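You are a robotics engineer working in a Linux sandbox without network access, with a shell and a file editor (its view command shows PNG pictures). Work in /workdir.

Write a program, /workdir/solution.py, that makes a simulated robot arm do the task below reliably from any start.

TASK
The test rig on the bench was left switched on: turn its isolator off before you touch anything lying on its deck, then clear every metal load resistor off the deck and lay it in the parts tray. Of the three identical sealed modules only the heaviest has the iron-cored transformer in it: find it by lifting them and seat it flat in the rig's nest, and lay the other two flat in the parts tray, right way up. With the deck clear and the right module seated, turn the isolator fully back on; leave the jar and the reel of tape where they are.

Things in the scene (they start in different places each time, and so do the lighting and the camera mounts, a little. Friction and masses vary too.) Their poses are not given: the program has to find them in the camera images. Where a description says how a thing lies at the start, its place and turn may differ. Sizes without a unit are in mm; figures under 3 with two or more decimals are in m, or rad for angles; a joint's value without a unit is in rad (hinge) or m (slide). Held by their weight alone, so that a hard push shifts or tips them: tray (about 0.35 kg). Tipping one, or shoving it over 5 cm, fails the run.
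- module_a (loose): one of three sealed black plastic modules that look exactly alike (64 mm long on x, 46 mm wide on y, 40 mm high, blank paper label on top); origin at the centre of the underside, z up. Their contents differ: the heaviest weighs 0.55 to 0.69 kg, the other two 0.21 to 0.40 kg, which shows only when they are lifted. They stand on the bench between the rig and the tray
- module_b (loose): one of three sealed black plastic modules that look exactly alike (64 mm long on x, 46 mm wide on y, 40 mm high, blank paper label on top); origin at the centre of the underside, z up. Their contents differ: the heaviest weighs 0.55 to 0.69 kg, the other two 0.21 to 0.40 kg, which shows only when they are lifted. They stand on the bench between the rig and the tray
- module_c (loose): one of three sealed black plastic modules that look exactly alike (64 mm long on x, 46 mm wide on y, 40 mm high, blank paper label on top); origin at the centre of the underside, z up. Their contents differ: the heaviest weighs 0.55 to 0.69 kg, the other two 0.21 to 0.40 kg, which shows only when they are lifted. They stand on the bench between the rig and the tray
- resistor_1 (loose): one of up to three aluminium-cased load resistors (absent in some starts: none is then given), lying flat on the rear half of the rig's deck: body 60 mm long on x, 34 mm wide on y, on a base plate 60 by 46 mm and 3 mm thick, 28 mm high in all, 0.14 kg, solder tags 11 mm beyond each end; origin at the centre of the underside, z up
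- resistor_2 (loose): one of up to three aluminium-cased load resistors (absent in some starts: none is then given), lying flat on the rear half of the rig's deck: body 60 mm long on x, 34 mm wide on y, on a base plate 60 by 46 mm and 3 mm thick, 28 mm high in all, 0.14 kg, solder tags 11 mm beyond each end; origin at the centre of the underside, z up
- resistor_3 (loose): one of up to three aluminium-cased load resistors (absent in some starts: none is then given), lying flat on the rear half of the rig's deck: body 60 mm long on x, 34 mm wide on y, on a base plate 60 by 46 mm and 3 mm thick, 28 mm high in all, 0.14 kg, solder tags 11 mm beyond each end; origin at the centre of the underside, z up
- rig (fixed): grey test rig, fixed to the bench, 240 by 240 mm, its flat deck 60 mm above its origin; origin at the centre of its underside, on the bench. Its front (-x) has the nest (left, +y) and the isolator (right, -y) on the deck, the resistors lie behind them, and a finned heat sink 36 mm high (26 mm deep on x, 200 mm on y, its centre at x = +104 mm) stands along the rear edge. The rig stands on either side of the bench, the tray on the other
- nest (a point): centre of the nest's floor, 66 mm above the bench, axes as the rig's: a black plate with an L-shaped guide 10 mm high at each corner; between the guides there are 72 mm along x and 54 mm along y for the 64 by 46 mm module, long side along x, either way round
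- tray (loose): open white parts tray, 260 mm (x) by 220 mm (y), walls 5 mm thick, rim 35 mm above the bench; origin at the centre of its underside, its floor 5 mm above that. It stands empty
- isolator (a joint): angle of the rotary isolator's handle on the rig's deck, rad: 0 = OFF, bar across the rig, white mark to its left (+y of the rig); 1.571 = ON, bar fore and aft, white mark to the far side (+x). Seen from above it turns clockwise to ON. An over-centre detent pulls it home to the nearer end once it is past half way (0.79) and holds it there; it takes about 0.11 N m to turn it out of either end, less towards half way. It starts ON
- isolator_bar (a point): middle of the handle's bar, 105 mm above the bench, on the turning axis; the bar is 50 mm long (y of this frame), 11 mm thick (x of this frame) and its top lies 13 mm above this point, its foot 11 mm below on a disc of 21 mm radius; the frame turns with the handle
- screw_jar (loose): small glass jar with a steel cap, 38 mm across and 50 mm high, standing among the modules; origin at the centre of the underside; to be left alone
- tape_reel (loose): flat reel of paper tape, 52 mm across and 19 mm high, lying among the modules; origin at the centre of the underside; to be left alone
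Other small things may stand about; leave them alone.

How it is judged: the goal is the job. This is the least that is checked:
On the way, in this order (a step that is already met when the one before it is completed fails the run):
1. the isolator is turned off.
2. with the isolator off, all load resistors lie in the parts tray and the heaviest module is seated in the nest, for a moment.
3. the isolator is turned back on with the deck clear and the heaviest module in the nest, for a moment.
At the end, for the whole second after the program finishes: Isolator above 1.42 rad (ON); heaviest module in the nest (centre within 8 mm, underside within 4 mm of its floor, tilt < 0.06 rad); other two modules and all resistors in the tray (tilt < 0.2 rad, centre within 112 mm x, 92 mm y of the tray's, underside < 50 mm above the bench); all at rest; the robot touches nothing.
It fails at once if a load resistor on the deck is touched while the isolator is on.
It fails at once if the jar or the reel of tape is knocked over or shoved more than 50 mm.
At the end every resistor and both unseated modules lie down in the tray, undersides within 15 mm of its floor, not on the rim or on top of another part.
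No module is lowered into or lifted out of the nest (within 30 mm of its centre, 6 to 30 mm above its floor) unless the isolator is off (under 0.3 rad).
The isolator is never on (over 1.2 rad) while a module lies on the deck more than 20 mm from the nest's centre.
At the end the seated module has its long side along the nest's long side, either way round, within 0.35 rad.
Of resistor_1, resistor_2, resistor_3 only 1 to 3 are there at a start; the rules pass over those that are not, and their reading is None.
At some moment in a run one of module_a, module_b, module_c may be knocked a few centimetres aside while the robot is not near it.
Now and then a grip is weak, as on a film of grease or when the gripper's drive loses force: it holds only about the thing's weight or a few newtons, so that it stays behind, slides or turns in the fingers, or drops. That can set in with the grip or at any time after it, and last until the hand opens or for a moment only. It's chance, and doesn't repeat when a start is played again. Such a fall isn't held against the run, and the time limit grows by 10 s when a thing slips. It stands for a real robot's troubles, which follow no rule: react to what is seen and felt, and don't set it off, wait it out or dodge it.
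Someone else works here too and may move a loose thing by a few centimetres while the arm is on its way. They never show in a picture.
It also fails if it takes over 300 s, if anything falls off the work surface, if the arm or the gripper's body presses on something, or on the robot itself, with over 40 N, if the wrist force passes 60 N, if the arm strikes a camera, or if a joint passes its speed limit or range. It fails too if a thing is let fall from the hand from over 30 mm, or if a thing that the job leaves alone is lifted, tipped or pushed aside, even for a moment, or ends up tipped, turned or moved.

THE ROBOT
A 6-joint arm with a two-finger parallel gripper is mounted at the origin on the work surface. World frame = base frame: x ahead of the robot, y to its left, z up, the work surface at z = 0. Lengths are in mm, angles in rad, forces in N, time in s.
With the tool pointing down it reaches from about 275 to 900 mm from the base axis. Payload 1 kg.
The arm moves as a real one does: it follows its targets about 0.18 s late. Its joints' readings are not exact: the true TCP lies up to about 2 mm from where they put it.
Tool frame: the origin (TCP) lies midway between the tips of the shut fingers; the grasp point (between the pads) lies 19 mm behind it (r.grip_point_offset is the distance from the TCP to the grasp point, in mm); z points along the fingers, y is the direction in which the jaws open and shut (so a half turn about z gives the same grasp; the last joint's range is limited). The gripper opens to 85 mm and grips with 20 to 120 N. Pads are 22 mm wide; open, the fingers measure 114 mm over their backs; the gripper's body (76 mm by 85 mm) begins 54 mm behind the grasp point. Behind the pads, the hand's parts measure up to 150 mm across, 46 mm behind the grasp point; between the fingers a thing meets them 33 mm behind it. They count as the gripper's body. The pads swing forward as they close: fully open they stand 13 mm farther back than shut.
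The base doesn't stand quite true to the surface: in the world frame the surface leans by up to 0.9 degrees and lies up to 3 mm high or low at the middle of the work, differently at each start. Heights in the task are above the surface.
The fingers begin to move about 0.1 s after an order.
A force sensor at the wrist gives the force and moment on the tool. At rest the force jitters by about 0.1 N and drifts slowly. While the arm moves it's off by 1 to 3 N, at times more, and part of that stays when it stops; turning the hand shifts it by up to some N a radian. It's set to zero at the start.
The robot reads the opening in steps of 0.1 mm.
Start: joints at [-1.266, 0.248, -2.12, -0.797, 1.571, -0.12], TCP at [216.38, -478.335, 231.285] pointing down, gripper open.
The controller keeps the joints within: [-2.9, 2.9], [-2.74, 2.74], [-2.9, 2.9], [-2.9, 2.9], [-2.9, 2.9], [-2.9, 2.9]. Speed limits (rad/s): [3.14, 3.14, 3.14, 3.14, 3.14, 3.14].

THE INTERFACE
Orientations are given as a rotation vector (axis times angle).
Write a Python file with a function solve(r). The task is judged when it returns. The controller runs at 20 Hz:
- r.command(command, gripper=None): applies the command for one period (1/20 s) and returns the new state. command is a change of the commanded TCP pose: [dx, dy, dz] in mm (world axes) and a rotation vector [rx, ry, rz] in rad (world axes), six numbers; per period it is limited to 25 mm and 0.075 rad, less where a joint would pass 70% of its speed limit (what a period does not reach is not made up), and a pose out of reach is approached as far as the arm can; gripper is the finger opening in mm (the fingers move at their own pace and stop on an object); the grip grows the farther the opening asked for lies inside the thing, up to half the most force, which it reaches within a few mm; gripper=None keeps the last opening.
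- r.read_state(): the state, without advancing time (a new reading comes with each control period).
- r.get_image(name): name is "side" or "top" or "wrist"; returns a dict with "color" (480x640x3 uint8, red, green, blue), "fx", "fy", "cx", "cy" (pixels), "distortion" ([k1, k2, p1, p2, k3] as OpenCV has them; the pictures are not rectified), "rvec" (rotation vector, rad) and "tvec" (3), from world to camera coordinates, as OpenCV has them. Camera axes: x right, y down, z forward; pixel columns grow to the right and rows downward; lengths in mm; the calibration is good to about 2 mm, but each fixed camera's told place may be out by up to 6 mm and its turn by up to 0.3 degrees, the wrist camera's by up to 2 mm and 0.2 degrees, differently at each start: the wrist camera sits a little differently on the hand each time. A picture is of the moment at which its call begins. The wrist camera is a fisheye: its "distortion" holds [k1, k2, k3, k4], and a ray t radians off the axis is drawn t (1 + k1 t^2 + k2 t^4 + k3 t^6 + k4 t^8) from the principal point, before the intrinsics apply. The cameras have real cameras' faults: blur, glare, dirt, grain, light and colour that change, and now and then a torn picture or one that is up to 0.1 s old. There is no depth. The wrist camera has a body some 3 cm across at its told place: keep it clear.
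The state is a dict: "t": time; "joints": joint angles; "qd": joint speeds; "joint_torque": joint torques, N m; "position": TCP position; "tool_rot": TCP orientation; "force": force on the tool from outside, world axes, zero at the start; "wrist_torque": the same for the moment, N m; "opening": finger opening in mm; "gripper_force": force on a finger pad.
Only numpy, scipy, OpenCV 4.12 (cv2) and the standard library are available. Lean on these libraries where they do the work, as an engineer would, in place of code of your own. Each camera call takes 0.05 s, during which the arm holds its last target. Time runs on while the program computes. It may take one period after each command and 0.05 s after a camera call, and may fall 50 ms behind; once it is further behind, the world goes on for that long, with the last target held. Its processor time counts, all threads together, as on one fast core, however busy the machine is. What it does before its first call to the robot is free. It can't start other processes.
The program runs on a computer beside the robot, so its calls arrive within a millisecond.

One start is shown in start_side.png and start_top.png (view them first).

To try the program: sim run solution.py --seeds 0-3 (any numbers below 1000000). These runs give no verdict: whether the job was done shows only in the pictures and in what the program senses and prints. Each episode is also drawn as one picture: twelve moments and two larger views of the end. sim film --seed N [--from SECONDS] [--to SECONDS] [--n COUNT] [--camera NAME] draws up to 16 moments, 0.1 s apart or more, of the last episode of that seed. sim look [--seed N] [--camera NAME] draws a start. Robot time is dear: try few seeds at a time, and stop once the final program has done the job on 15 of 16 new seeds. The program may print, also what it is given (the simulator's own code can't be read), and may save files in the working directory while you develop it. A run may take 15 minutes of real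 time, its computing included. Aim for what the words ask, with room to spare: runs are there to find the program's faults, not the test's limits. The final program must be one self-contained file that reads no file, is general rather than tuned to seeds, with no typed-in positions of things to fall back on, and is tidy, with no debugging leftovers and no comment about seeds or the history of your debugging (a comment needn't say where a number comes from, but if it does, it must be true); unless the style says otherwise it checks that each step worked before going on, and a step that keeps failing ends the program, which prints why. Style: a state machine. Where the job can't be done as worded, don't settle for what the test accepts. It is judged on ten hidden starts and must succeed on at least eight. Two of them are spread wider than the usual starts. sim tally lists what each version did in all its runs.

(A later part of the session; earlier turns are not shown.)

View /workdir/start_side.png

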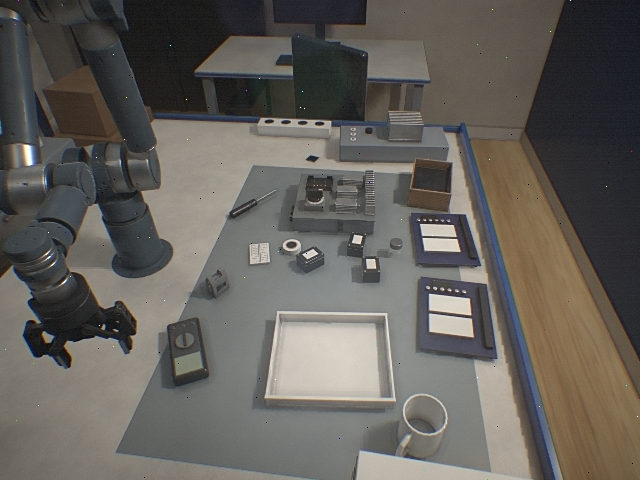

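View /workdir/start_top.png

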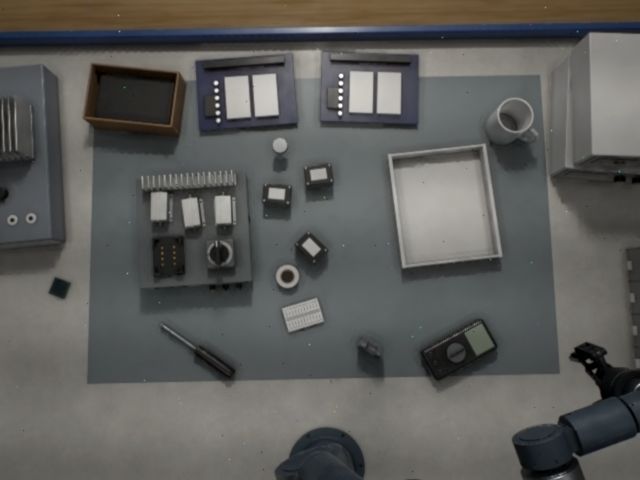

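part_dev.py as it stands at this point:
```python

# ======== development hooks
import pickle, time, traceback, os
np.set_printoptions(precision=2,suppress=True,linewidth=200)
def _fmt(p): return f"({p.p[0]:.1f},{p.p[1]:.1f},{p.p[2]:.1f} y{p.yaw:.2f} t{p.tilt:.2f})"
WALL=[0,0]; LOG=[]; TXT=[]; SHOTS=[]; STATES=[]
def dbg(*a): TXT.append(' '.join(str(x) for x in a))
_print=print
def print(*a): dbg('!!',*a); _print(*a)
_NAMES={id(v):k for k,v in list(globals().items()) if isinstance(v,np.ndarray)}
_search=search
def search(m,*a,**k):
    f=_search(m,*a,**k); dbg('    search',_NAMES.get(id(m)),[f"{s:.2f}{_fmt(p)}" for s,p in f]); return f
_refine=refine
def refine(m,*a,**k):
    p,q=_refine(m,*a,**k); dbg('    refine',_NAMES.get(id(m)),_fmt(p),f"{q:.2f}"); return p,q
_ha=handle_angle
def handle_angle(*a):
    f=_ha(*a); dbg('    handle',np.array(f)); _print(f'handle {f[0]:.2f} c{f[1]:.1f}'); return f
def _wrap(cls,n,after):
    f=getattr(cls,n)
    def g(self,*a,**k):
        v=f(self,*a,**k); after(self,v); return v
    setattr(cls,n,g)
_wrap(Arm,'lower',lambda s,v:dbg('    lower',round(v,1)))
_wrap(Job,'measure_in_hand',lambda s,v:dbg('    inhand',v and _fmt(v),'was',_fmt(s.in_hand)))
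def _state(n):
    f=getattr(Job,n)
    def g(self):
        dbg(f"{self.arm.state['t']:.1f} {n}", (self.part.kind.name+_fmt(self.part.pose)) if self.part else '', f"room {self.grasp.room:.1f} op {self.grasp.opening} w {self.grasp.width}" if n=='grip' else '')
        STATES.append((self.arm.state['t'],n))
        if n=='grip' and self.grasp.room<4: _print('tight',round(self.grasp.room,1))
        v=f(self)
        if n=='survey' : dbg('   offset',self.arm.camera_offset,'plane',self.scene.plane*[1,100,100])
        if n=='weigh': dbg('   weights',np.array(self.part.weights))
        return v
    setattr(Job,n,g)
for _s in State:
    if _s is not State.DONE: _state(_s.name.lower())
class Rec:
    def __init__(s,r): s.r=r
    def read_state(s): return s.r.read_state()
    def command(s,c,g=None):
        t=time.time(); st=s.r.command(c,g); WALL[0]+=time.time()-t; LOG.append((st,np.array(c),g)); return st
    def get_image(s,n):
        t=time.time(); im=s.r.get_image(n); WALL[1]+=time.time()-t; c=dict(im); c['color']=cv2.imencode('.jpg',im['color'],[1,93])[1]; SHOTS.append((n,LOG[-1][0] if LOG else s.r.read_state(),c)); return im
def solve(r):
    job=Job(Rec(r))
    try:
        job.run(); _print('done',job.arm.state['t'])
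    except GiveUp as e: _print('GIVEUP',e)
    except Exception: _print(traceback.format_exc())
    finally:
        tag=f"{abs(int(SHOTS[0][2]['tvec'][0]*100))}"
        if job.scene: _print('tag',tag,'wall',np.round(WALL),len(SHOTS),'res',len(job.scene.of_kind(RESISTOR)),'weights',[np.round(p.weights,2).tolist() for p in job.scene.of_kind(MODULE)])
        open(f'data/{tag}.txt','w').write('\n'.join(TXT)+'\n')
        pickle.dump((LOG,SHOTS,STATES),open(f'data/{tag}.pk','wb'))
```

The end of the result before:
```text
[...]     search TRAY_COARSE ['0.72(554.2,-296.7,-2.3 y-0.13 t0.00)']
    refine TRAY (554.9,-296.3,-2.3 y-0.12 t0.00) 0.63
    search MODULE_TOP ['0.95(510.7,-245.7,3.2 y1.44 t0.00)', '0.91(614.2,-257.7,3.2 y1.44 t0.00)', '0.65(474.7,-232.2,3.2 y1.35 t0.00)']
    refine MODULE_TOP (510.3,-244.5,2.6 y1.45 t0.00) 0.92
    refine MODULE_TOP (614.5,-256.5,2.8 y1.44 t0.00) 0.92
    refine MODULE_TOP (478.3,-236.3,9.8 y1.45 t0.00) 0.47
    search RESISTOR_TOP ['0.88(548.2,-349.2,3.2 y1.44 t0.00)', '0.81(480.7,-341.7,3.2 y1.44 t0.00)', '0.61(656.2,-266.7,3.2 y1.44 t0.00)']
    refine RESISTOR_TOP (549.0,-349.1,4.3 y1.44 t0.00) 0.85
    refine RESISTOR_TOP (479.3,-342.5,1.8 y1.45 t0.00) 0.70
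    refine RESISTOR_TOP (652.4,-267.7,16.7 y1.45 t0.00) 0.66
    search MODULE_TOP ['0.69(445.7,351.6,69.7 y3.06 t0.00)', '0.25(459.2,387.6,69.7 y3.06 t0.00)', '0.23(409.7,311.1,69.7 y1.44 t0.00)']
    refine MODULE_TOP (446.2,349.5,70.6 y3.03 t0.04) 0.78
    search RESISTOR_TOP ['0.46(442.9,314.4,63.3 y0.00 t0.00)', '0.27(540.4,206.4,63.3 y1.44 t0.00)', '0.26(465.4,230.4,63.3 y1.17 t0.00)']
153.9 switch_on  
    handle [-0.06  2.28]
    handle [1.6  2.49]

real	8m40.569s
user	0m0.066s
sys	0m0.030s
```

View /workdir/pics/film_7_2.png

```bash
cd /workdir; cat > an.py <<'E'
import pickle,cv2,numpy as np,sys
np.set_printoptions(precision=2,suppress=True,linewidth=200)
def load(tag):
    LOG,SH,ST=pickle.load(open(f'data/{tag}.pk','rb'))
    G=[]
    for n,s,im in SH:
        im=dict(im); im['color']=cv2.imdecode(im['color'],1)
        if G and G[-1][1]['t']==s['t'] and G[-1][0]==n: G[-1][2].append(im)
        else: G.append((n,s,[im]))
    return LOG,G,ST
def sheet(G,ts,out='m.png',crop=(slice(60,380),slice(110,530)),cols=3,f=1.0):
    I=[]
    for t in ts:
        g=min(G,key=lambda g:abs(g[1]['t']-t)); a=cv2.resize(g[2][0]['color'][crop][...,::-1].copy(),None,fx=f,fy=f,interpolation=cv2.INTER_CUBIC); cv2.putText(a,f"{g[1]['t']:.1f}",(5,20),0,.6,(0,0,255),2); I.append(a)
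    while len(I)%cols: I.append(I[0]*0)
    cv2.imwrite(out,np.vstack([np.hstack(I[i:i+cols]) for i in range(0,len(I),cols)]))
def trace(LOG,a,b,k=1):
    for s,c,g in LOG[::k]:
        if a<=s['t']<=b: print(f"{s['t']:.2f}",s['position'],c[:3],s['force'],s['wrist_torque'],round(s['opening'],1),round(s['gripper_force'],1),g)
E
python3 -c "
from an import *
L,G,S=load(334)
sheet(G,[29.7,38,44,69,70.9,82,100,134,141])
trace(L,66.5,75,2)
for g in G: print(round(g[1]['t'],1),[round(float(np.abs(a['color'].astype(float)-g[2][0]['color']).mean()),1) for a in g[2][1:]],end=' ')
"
```

View /workdir/m.png

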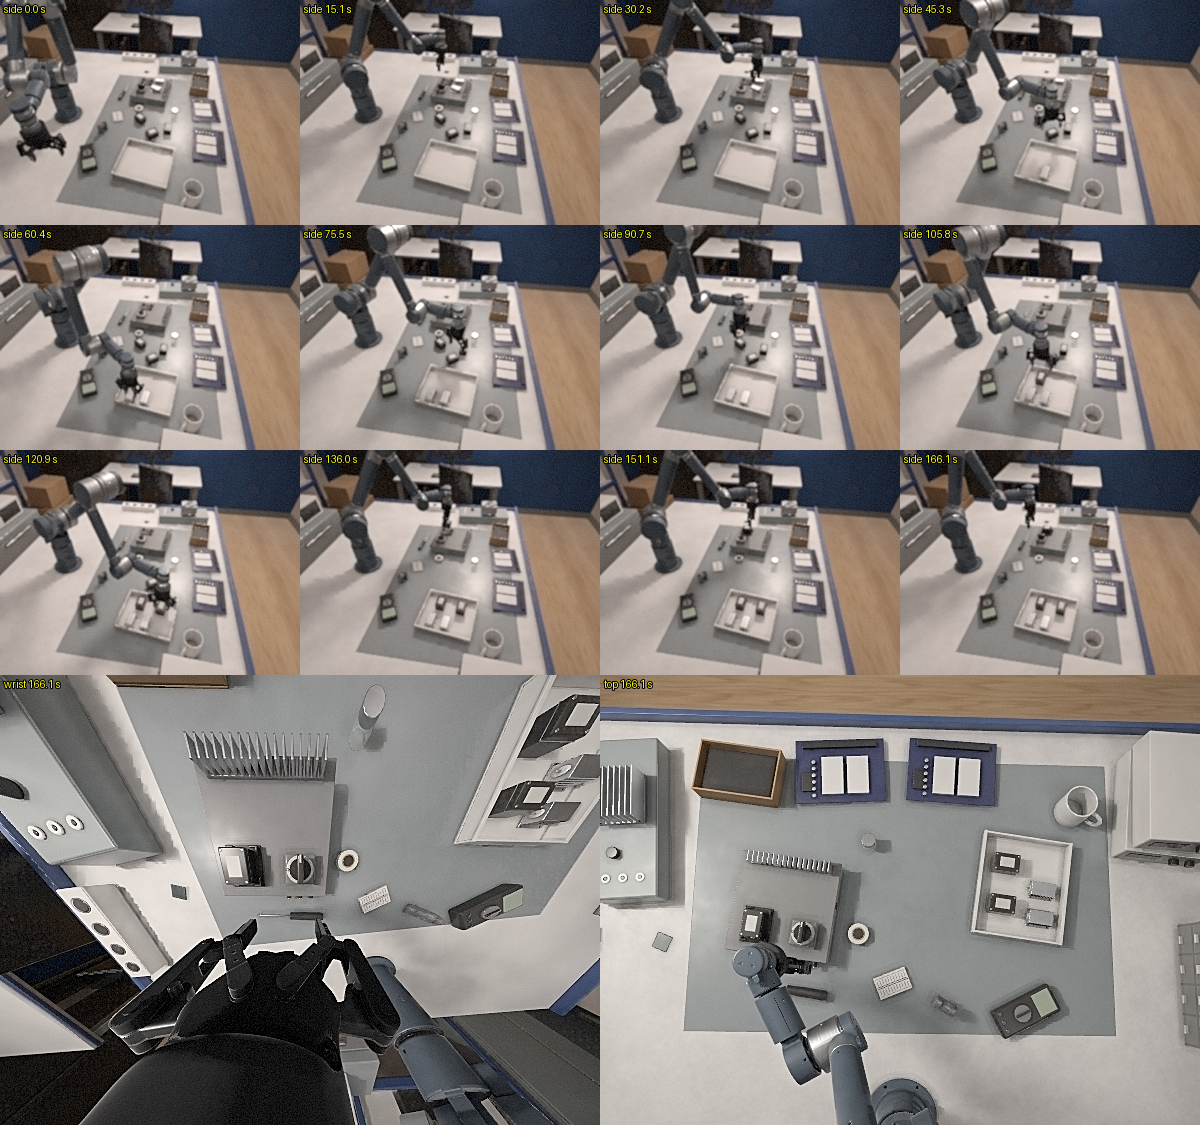

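```text
66.51 [546.71 -98.07  60.84] [ 0.    0.   -2.14] [-1.26 -0.68 -0.87] [ 0.01 -0.    0.01] 64.0 0.0 None
66.61 [546.23 -97.93  53.39] [ 0.    0.   -0.47] [-1.14  0.4  -0.68] [ 0.01 -0.    0.01] 64.0 0.0 None
66.71 [546.17 -97.9   49.48] [ 0.    0.   -0.04] [-0.61 -0.53 -0.31] [0.02 0.01 0.03] 64.0 0.0 None
66.81 [546.46 -97.98  48.35] [ 0.    0.   -0.49] [-1.12 -0.12 -0.14] [0.02 0.   0.02] 64.0 0.0 None
66.91 [546.7  -98.05  47.89] [ 0.    0.   -1.33] [-0.93 -0.49 -0.09] [ 0.   -0.    0.01] 64.0 0.0 None
67.01 [546.99 -98.13  46.62] [ 0.    0.   -2.03] [-0.71 -0.14  0.14] [ 0.01 -0.01  0.01] 64.0 0.0 None
67.11 [547.06 -98.15  43.83] [ 0.    0.   -2.22] [-0.68 -0.61 -0.36] [ 0.02 -0.    0.01] 64.0 0.0 None
67.21 [546.91 -98.11  39.81] [ 0.    0.   -2.22] [-1.4   0.34  0.11] [ 0.03 -0.    0.02] 64.0 0.0 None
67.31 [546.87 -98.1   35.44] [ 0.    0.   -2.22] [-0.57 -0.86 -0.19] [ 0.01 -0.    0.02] 64.0 0.0 None
67.41 [546.88 -98.1   31.05] [ 0.    0.   -2.22] [-0.7  -0.44  0.11] [ 0.03 -0.01  0.02] 64.0 0.0 None
67.51 [546.91 -98.11  26.65] [ 0.    0.   -2.22] [-1.79 -0.11 -0.16] [0.02 0.01 0.01] 64.0 0.0 None
67.61 [546.94 -98.12  22.25] [ 0.    0.   -2.18] [-1.29 -0.44  0.25] [0.02 0.   0.01] 64.0 0.0 None
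67.71 [546.95 -98.12  17.85] [ 0.    0.   -1.74] [-0.52 -0.71 -0.45] [0.02 0.01 0.03] 64.0 0.0 None
67.81 [546.87 -98.1   13.69] [ 0.    0.   -0.89] [-0.88 -0.75 -0.49] [0.03 0.01 0.02] 64.0 0.0 None
67.91 [546.78 -98.08  10.53] [ 0.   0.  -0.2] [-0.63  0.28 -0.51] [ 0.03 -0.01  0.02] 64.0 0.0 None
68.01 [546.83 -98.09   8.87] [0. 0. 0.] [-0.99 -0.52 -0.04] [ 0.02 -0.    0.01] 64.0 0.0 None
68.11 [546.96 -98.13   8.36] [0. 0. 0.] [-0.87 -0.1   0.17] [0.   0.   0.02] 64.0 0.0 None
68.21 [547.03 -98.15   8.24] [0. 0. 0.] [-0.89 -0.35 -0.01] [0.03 0.01 0.01] 64.0 0.0 None
68.31 [547.01 -98.14   8.17] [0. 0. 0.] [-0.95 -0.69 -0.06] [0.02 0.01 0.02] 64.0 0.0 None
68.41 [546.99 -98.13   8.1 ] [0. 0. 0.] [-0.74 -0.31 -0.06] [0.01 0.01 0.01] 64.0 0.0 None
68.51 [546.96 -98.13   8.05] [0. 0. 0.] [-0.98 -0.33 -0.02] [0.02 0.   0.02] 64.0 0.0 None
68.61 [546.95 -98.12   8.02] [0. 0. 0.] [-1.05 -0.32 -0.28] [ 0.02 -0.    0.03] 64.0 0.0 None
68.71 [546.94 -98.12   8.  ] [0. 0. 0.] [-1.04 -0.51 -0.18] [ 0.02 -0.    0.01] 64.0 0.0 34
68.81 [546.93 -98.11   7.98] [0. 0. 0.] [-0.75 -0.34  0.08] [ 0.02 -0.01  0.01] 50.8 0.0 34
68.91 [547.46 -98.24   8.47] [0. 0. 0.] [-1.42 -0.15  5.9 ] [0.06 0.25 0.  ] 45.2 66.2 34
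69.16 [547.46 -98.25   8.46] [0.   0.   0.03] [-0.97 -0.27  2.08] [0.12 0.24 0.01] 45.2 65.4 None
69.26 [547.46 -98.25   8.46] [0.   0.   0.39] [-1.05 -0.23  2.15] [0.11 0.21 0.01] 45.2 65.4 None
69.36 [547.46 -98.25   8.46] [0.   0.   1.07] [-1.17 -0.1   1.98] [ 0.11  0.2  -0.  ] 45.2 65.4 None
69.46 [547.44 -98.25   8.48] [0.   0.   1.62] [ 0.23 -0.33 -0.69] [-0.01 -0.1   0.01] 45.2 65.3 None
69.56 [545.77 -97.8    8.67] [0.   0.   1.78] [-1.67  0.1  -7.22] [0.04 0.02 0.02] 45.2 64.7 None
69.66 [546.07 -97.93  12.21] [0.   0.   1.62] [-1.35 -0.84 -6.24] [0.01 0.   0.01] 45.2 64.6 None
69.76 [547.12 -98.16  17.05] [0.   0.   1.07] [-0.55 -0.62 -5.38] [ 0.03 -0.04  0.02] 45.2 64.6 None
69.86 [546.89 -98.15  20.26] [0.   0.   0.39] [-1.33  0.1  -6.88] [ 0.03 -0.    0.02] 45.2 64.6 None
69.96 [547.03 -98.14  22.53] [0.   0.   0.03] [-1.18 -0.19 -6.11] [ 0.04 -0.02  0.02] 45.2 64.6 None
70.06 [546.94 -98.13  23.44] [0. 0. 0.] [-1.07 -0.32 -6.33] [ 0.03 -0.01  0.02] 45.2 64.6 None
70.16 [546.77 -98.11  23.62] [0. 0. 0.] [-1.09 -0.2  -6.27] [ 0.03 -0.01  0.01] 45.2 64.6 None
70.26 [546.79 -98.07  23.73] [0. 0. 0.] [-1.23 -0.24 -6.39] [ 0.04 -0.01  0.02] 45.2 64.6 None
70.36 [546.81 -98.11  23.81] [0. 0. 0.] [-0.99 -0.24 -6.12] [ 0.03 -0.02  0.01] 45.2 64.6 None
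70.46 [546.83 -98.11  23.86] [0. 0. 0.] [-1.08 -0.35 -6.34] [ 0.03 -0.02  0.01] 45.2 64.6 None
70.56 [546.85 -98.1   23.9 ] [0. 0. 0.] [-1.19 -0.21 -6.35] [ 0.03 -0.01  0.02] 45.2 64.6 None
70.66 [546.86 -98.13  23.92] [0. 0. 0.] [-1.05 -0.33 -6.26] [0.03 0.   0.01] 45.2 64.6 None
70.76 [546.87 -98.11  23.93] [0. 0. 0.] [-1.09 -0.48 -6.25] [ 0.03 -0.01  0.  ] 45.2 64.6 None
70.86 [546.87 -98.12  23.94] [0. 0. 0.] [-0.81 -0.47 -6.17] [ 0.02 -0.01  0.01] 45.2 64.6 None
71.11 [546.87 -98.12  23.95] [ 0.    0.   -0.05] [-1.04 -0.4  -6.25] [ 0.03 -0.02  0.01] 45.2 64.6 None
71.21 [546.87 -98.12  23.95] [ 0.   0.  -0.6] [-0.95 -0.24 -6.13] [ 0.01 -0.01  0.02] 45.2 64.6 None
71.31 [546.87 -98.12  23.95] [ 0.   0.  -1.6] [-0.97 -0.42 -6.46] [ 0.02 -0.01  0.03] 45.2 64.6 None
71.41 [546.95 -98.11  23.48] [ 0.   0.  -1.9] [-1.41 -0.7  -5.82] [ 0.02 -0.04  0.01] 45.2 64.6 None
71.51 [545.89 -97.85  19.65] [ 0.   0.  -1.1] [-1.   -0.15 -6.12] [ 0.02 -0.    0.02] 45.2 64.6 None
71.61 [545.   -97.56  15.57] [ 0.    0.   -0.24] [-0.58 -0.71 -6.65] [0.04 0.02 0.02] 45.2 64.7 None
71.71 [545.39 -97.68  13.49] [0. 0. 0.] [-1.21 -0.23 -6.07] [0.02 0.01 0.02] 45.2 64.7 None
71.81 [546.28 -97.95  13.18] [0. 0. 0.] [-0.98 -0.01 -6.05] [ 0.03 -0.03  0.02] 45.2 64.6 None
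71.91 [546.54 -98.02  13.03] [0. 0. 0.] [-1.17 -0.32 -6.26] [ 0.03 -0.02  0.02] 45.2 64.6 None
72.01 [546.7  -98.07  13.01] [0. 0. 0.] [-0.97 -0.22 -6.05] [ 0.01 -0.01  0.02] 45.2 64.6 None
72.11 [546.79 -98.1   13.01] [0. 0. 0.] [-0.92 -0.41 -5.95] [ 0.04 -0.01  0.02] 45.2 64.6 None
72.21 [546.85 -98.11  12.97] [ 0.   0.  -0.6] [-1.11 -0.17 -5.9 ] [0.03 0.01 0.02] 45.2 64.6 None
72.31 [546.99 -98.16  12.48] [ 0.   0.  -0.6] [-0.48 -0.4  -5.31] [ 0.02 -0.01  0.01] 45.2 64.6 None
72.41 [546.85 -98.11  11.32] [ 0.   0.  -0.6] [-0.78 -0.09 -5.75] [0.04 0.01 0.02] 45.2 64.6 None
72.51 [546.83 -98.11  10.14] [ 0.   0.  -0.6] [-1.05 -0.3  -5.97] [ 0.03 -0.02  0.  ] 45.2 64.6 None
72.61 [546.87 -98.12   8.98] [ 0.   0.  -0.6] [-1.18 -0.13 -6.08] [ 0.03 -0.01  0.01] 45.2 64.6 None
72.71 [547.49 -98.31   8.49] [ 0.   0.  -0.6] [-1.59 -0.15 -1.64] [0.08 0.27 0.02] 45.2 64.9 None
72.81 [548.48 -98.66   8.53] [0. 0. 0.] [-2.59 -0.17  2.35] [0.15 0.54 0.02] 45.2 65.5 None
72.91 [548.52 -98.68   8.53] [0. 0. 0.] [-2.85  0.09  1.81] [0.14 0.57 0.02] 45.2 65.5 None
73.01 [548.52 -98.68   8.53] [0. 0. 0.] [-2.78  0.15  1.75] [0.14 0.58 0.01] 45.2 65.5 64
73.11 [548.58 -98.68   8.33] [0. 0. 0.] [-0.75 -0.55 -0.58] [ 0.01 -0.    0.  ] 51.0 0.0 64
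73.21 [548.98 -98.66   8.63] [0. 0. 0.] [-0.96 -0.21  0.38] [ 0.01 -0.02  0.03] 63.6 0.0 64
73.31 [548.54 -98.33   8.24] [0. 0. 0.] [-1.26 -0.21 -0.08] [ 0.01 -0.01  0.01] 64.0 0.0 64
73.41 [548.27 -98.18   8.01] [0.   0.   0.17] [-0.58 -0.82  0.47] [0.02 0.   0.02] 64.0 0.0 None
73.51 [548.3  -98.22   8.27] [0.   0.   1.96] [-1.15 -0.21  0.18] [ 0.03 -0.02  0.02] 64.0 0.0 None
73.61 [548.41 -98.28   9.77] [0.   0.   5.36] [-0.91 -0.18 -0.53] [ 0.02 -0.    0.03] 64.0 0.0 None
73.71 [548.86 -98.45  15.42] [0.   0.   8.15] [-1.12 -1.41 -1.25] [ 0.01 -0.01  0.02] 64.0 0.0 None
73.81 [548.44 -98.29  26.26] [0.   0.   8.76] [-0.89 -1.29 -1.11] [0.01 0.01 0.02] 64.0 0.0 None
73.91 [548.99 -98.45  41.8 ] [0.   0.   6.98] [-1.05 -1.47 -0.1 ] [ 0.01 -0.    0.02] 64.0 0.0 None
74.01 [549.53 -98.59  58.05] [0.   0.   3.57] [-0.76 -0.36  0.81] [ 0.02 -0.01  0.02] 64.0 0.0 None
74.11 [549.86 -98.67  70.97] [0.   0.   0.79] [-1.49 -0.99  0.52] [0.02 0.   0.01] 64.0 0.0 None
74.21 [549.31 -98.51  77.49] [0. 0. 0.] [-0.84 -0.05  0.33] [ 0.02 -0.01  0.02] 64.0 0.0 None
74.31 [548.25 -98.21  79.01] [0. 0. 0.] [-0.78 -0.05 -0.19] [ 0.01 -0.    0.02] 64.0 0.0 None
74.41 [547.79 -98.08  79.23] [0. 0. 0.] [-0.98 -0.53 -0.11] [ 0.02 -0.01  0.01] 64.0 0.0 None
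74.51 [547.69 -98.1   79.36] [0. 0. 0.] [-1.03 -0.29 -0.1 ] [ 0.01 -0.01  0.02] 64.0 0.0 85
74.61 [547.68 -98.09  79.49] [0. 0. 0.] [-1.16 -0.34  0.24] [ 0.02  0.01 -0.  ] 69.7 0.0 85
74.71 [547.76 -98.12  79.67] [0. 0. 0.] [-1.06 -0.54  0.14] [ 0.03 -0.    0.03] 83.1 0.0 85
74.81 [547.79 -98.14  79.78] [0. 0. 0.] [-0.9  -0.31 -0.04] [0.01 0.   0.  ] 85.1 0.0 85
74.97 [547.82 -98.14  79.87] [0.09 0.05 0.  ] [-1.1  -0.23 -0.24] [ 0.03 -0.01  0.02] 85.1 0.0 None
0.1 [] 0.1 [] 0.1 [] 3.9 [4.0, 3.6] 5.2 [0.7, 3.5] 6.8 [1.5, 3.6] 8.4 [3.7, 3.8] 10.8 [0.9, 0.9] 13.3 [3.0, 1.5] 14.6 [9.8, 5.4] 16.1 [2.1, 2.6] 18.1 [3.5, 5.6] 28.0 [1.5, 2.3] 29.7 [3.4, 3.6] 37.9 [0.9, 2.4] 44.0 [2.9, 3.2] 47.6 [0.8, 1.6] 56.2 [2.9, 4.1] 62.5 [0.6, 0.6] 64.7 [0.7, 1.7] 69.0 [0.7, 0.7] 70.9 [0.6, 0.6] 76.7 [2.9, 2.9] 77.9 [2.6, 0.7] 82.1 [0.9, 0.8] 84.1 [2.1, 0.6] 89.8 [3.3, 4.0] 94.1 [1.2, 1.6] 96.0 [0.6, 1.6] 99.5 [0.7, 1.3] 105.3 [0.6, 3.7] 107.1 [1.6, 0.7] 111.4 [5.0, 4.1] 113.3 [0.6, 2.7] 116.3 [1.8, 1.6] 122.3 [2.3, 2.3] 124.2 [2.0, 1.0] 128.7 [0.7, 0.7] 130.6 [0.9, 0.8] 135.3 [6.3, 2.2] 141.3 [0.8, 1.4] 144.2 [3.3, 2.4] 145.5 [0.7, 0.8] 148.7 [0.8, 3.0] 151.1 [1.9, 2.0] 152.4 [0.7, 2.3] 153.9 [1.0, 2.0] 154.8 [0.9, 1.1] 164.6 [1.3, 0.8]
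```

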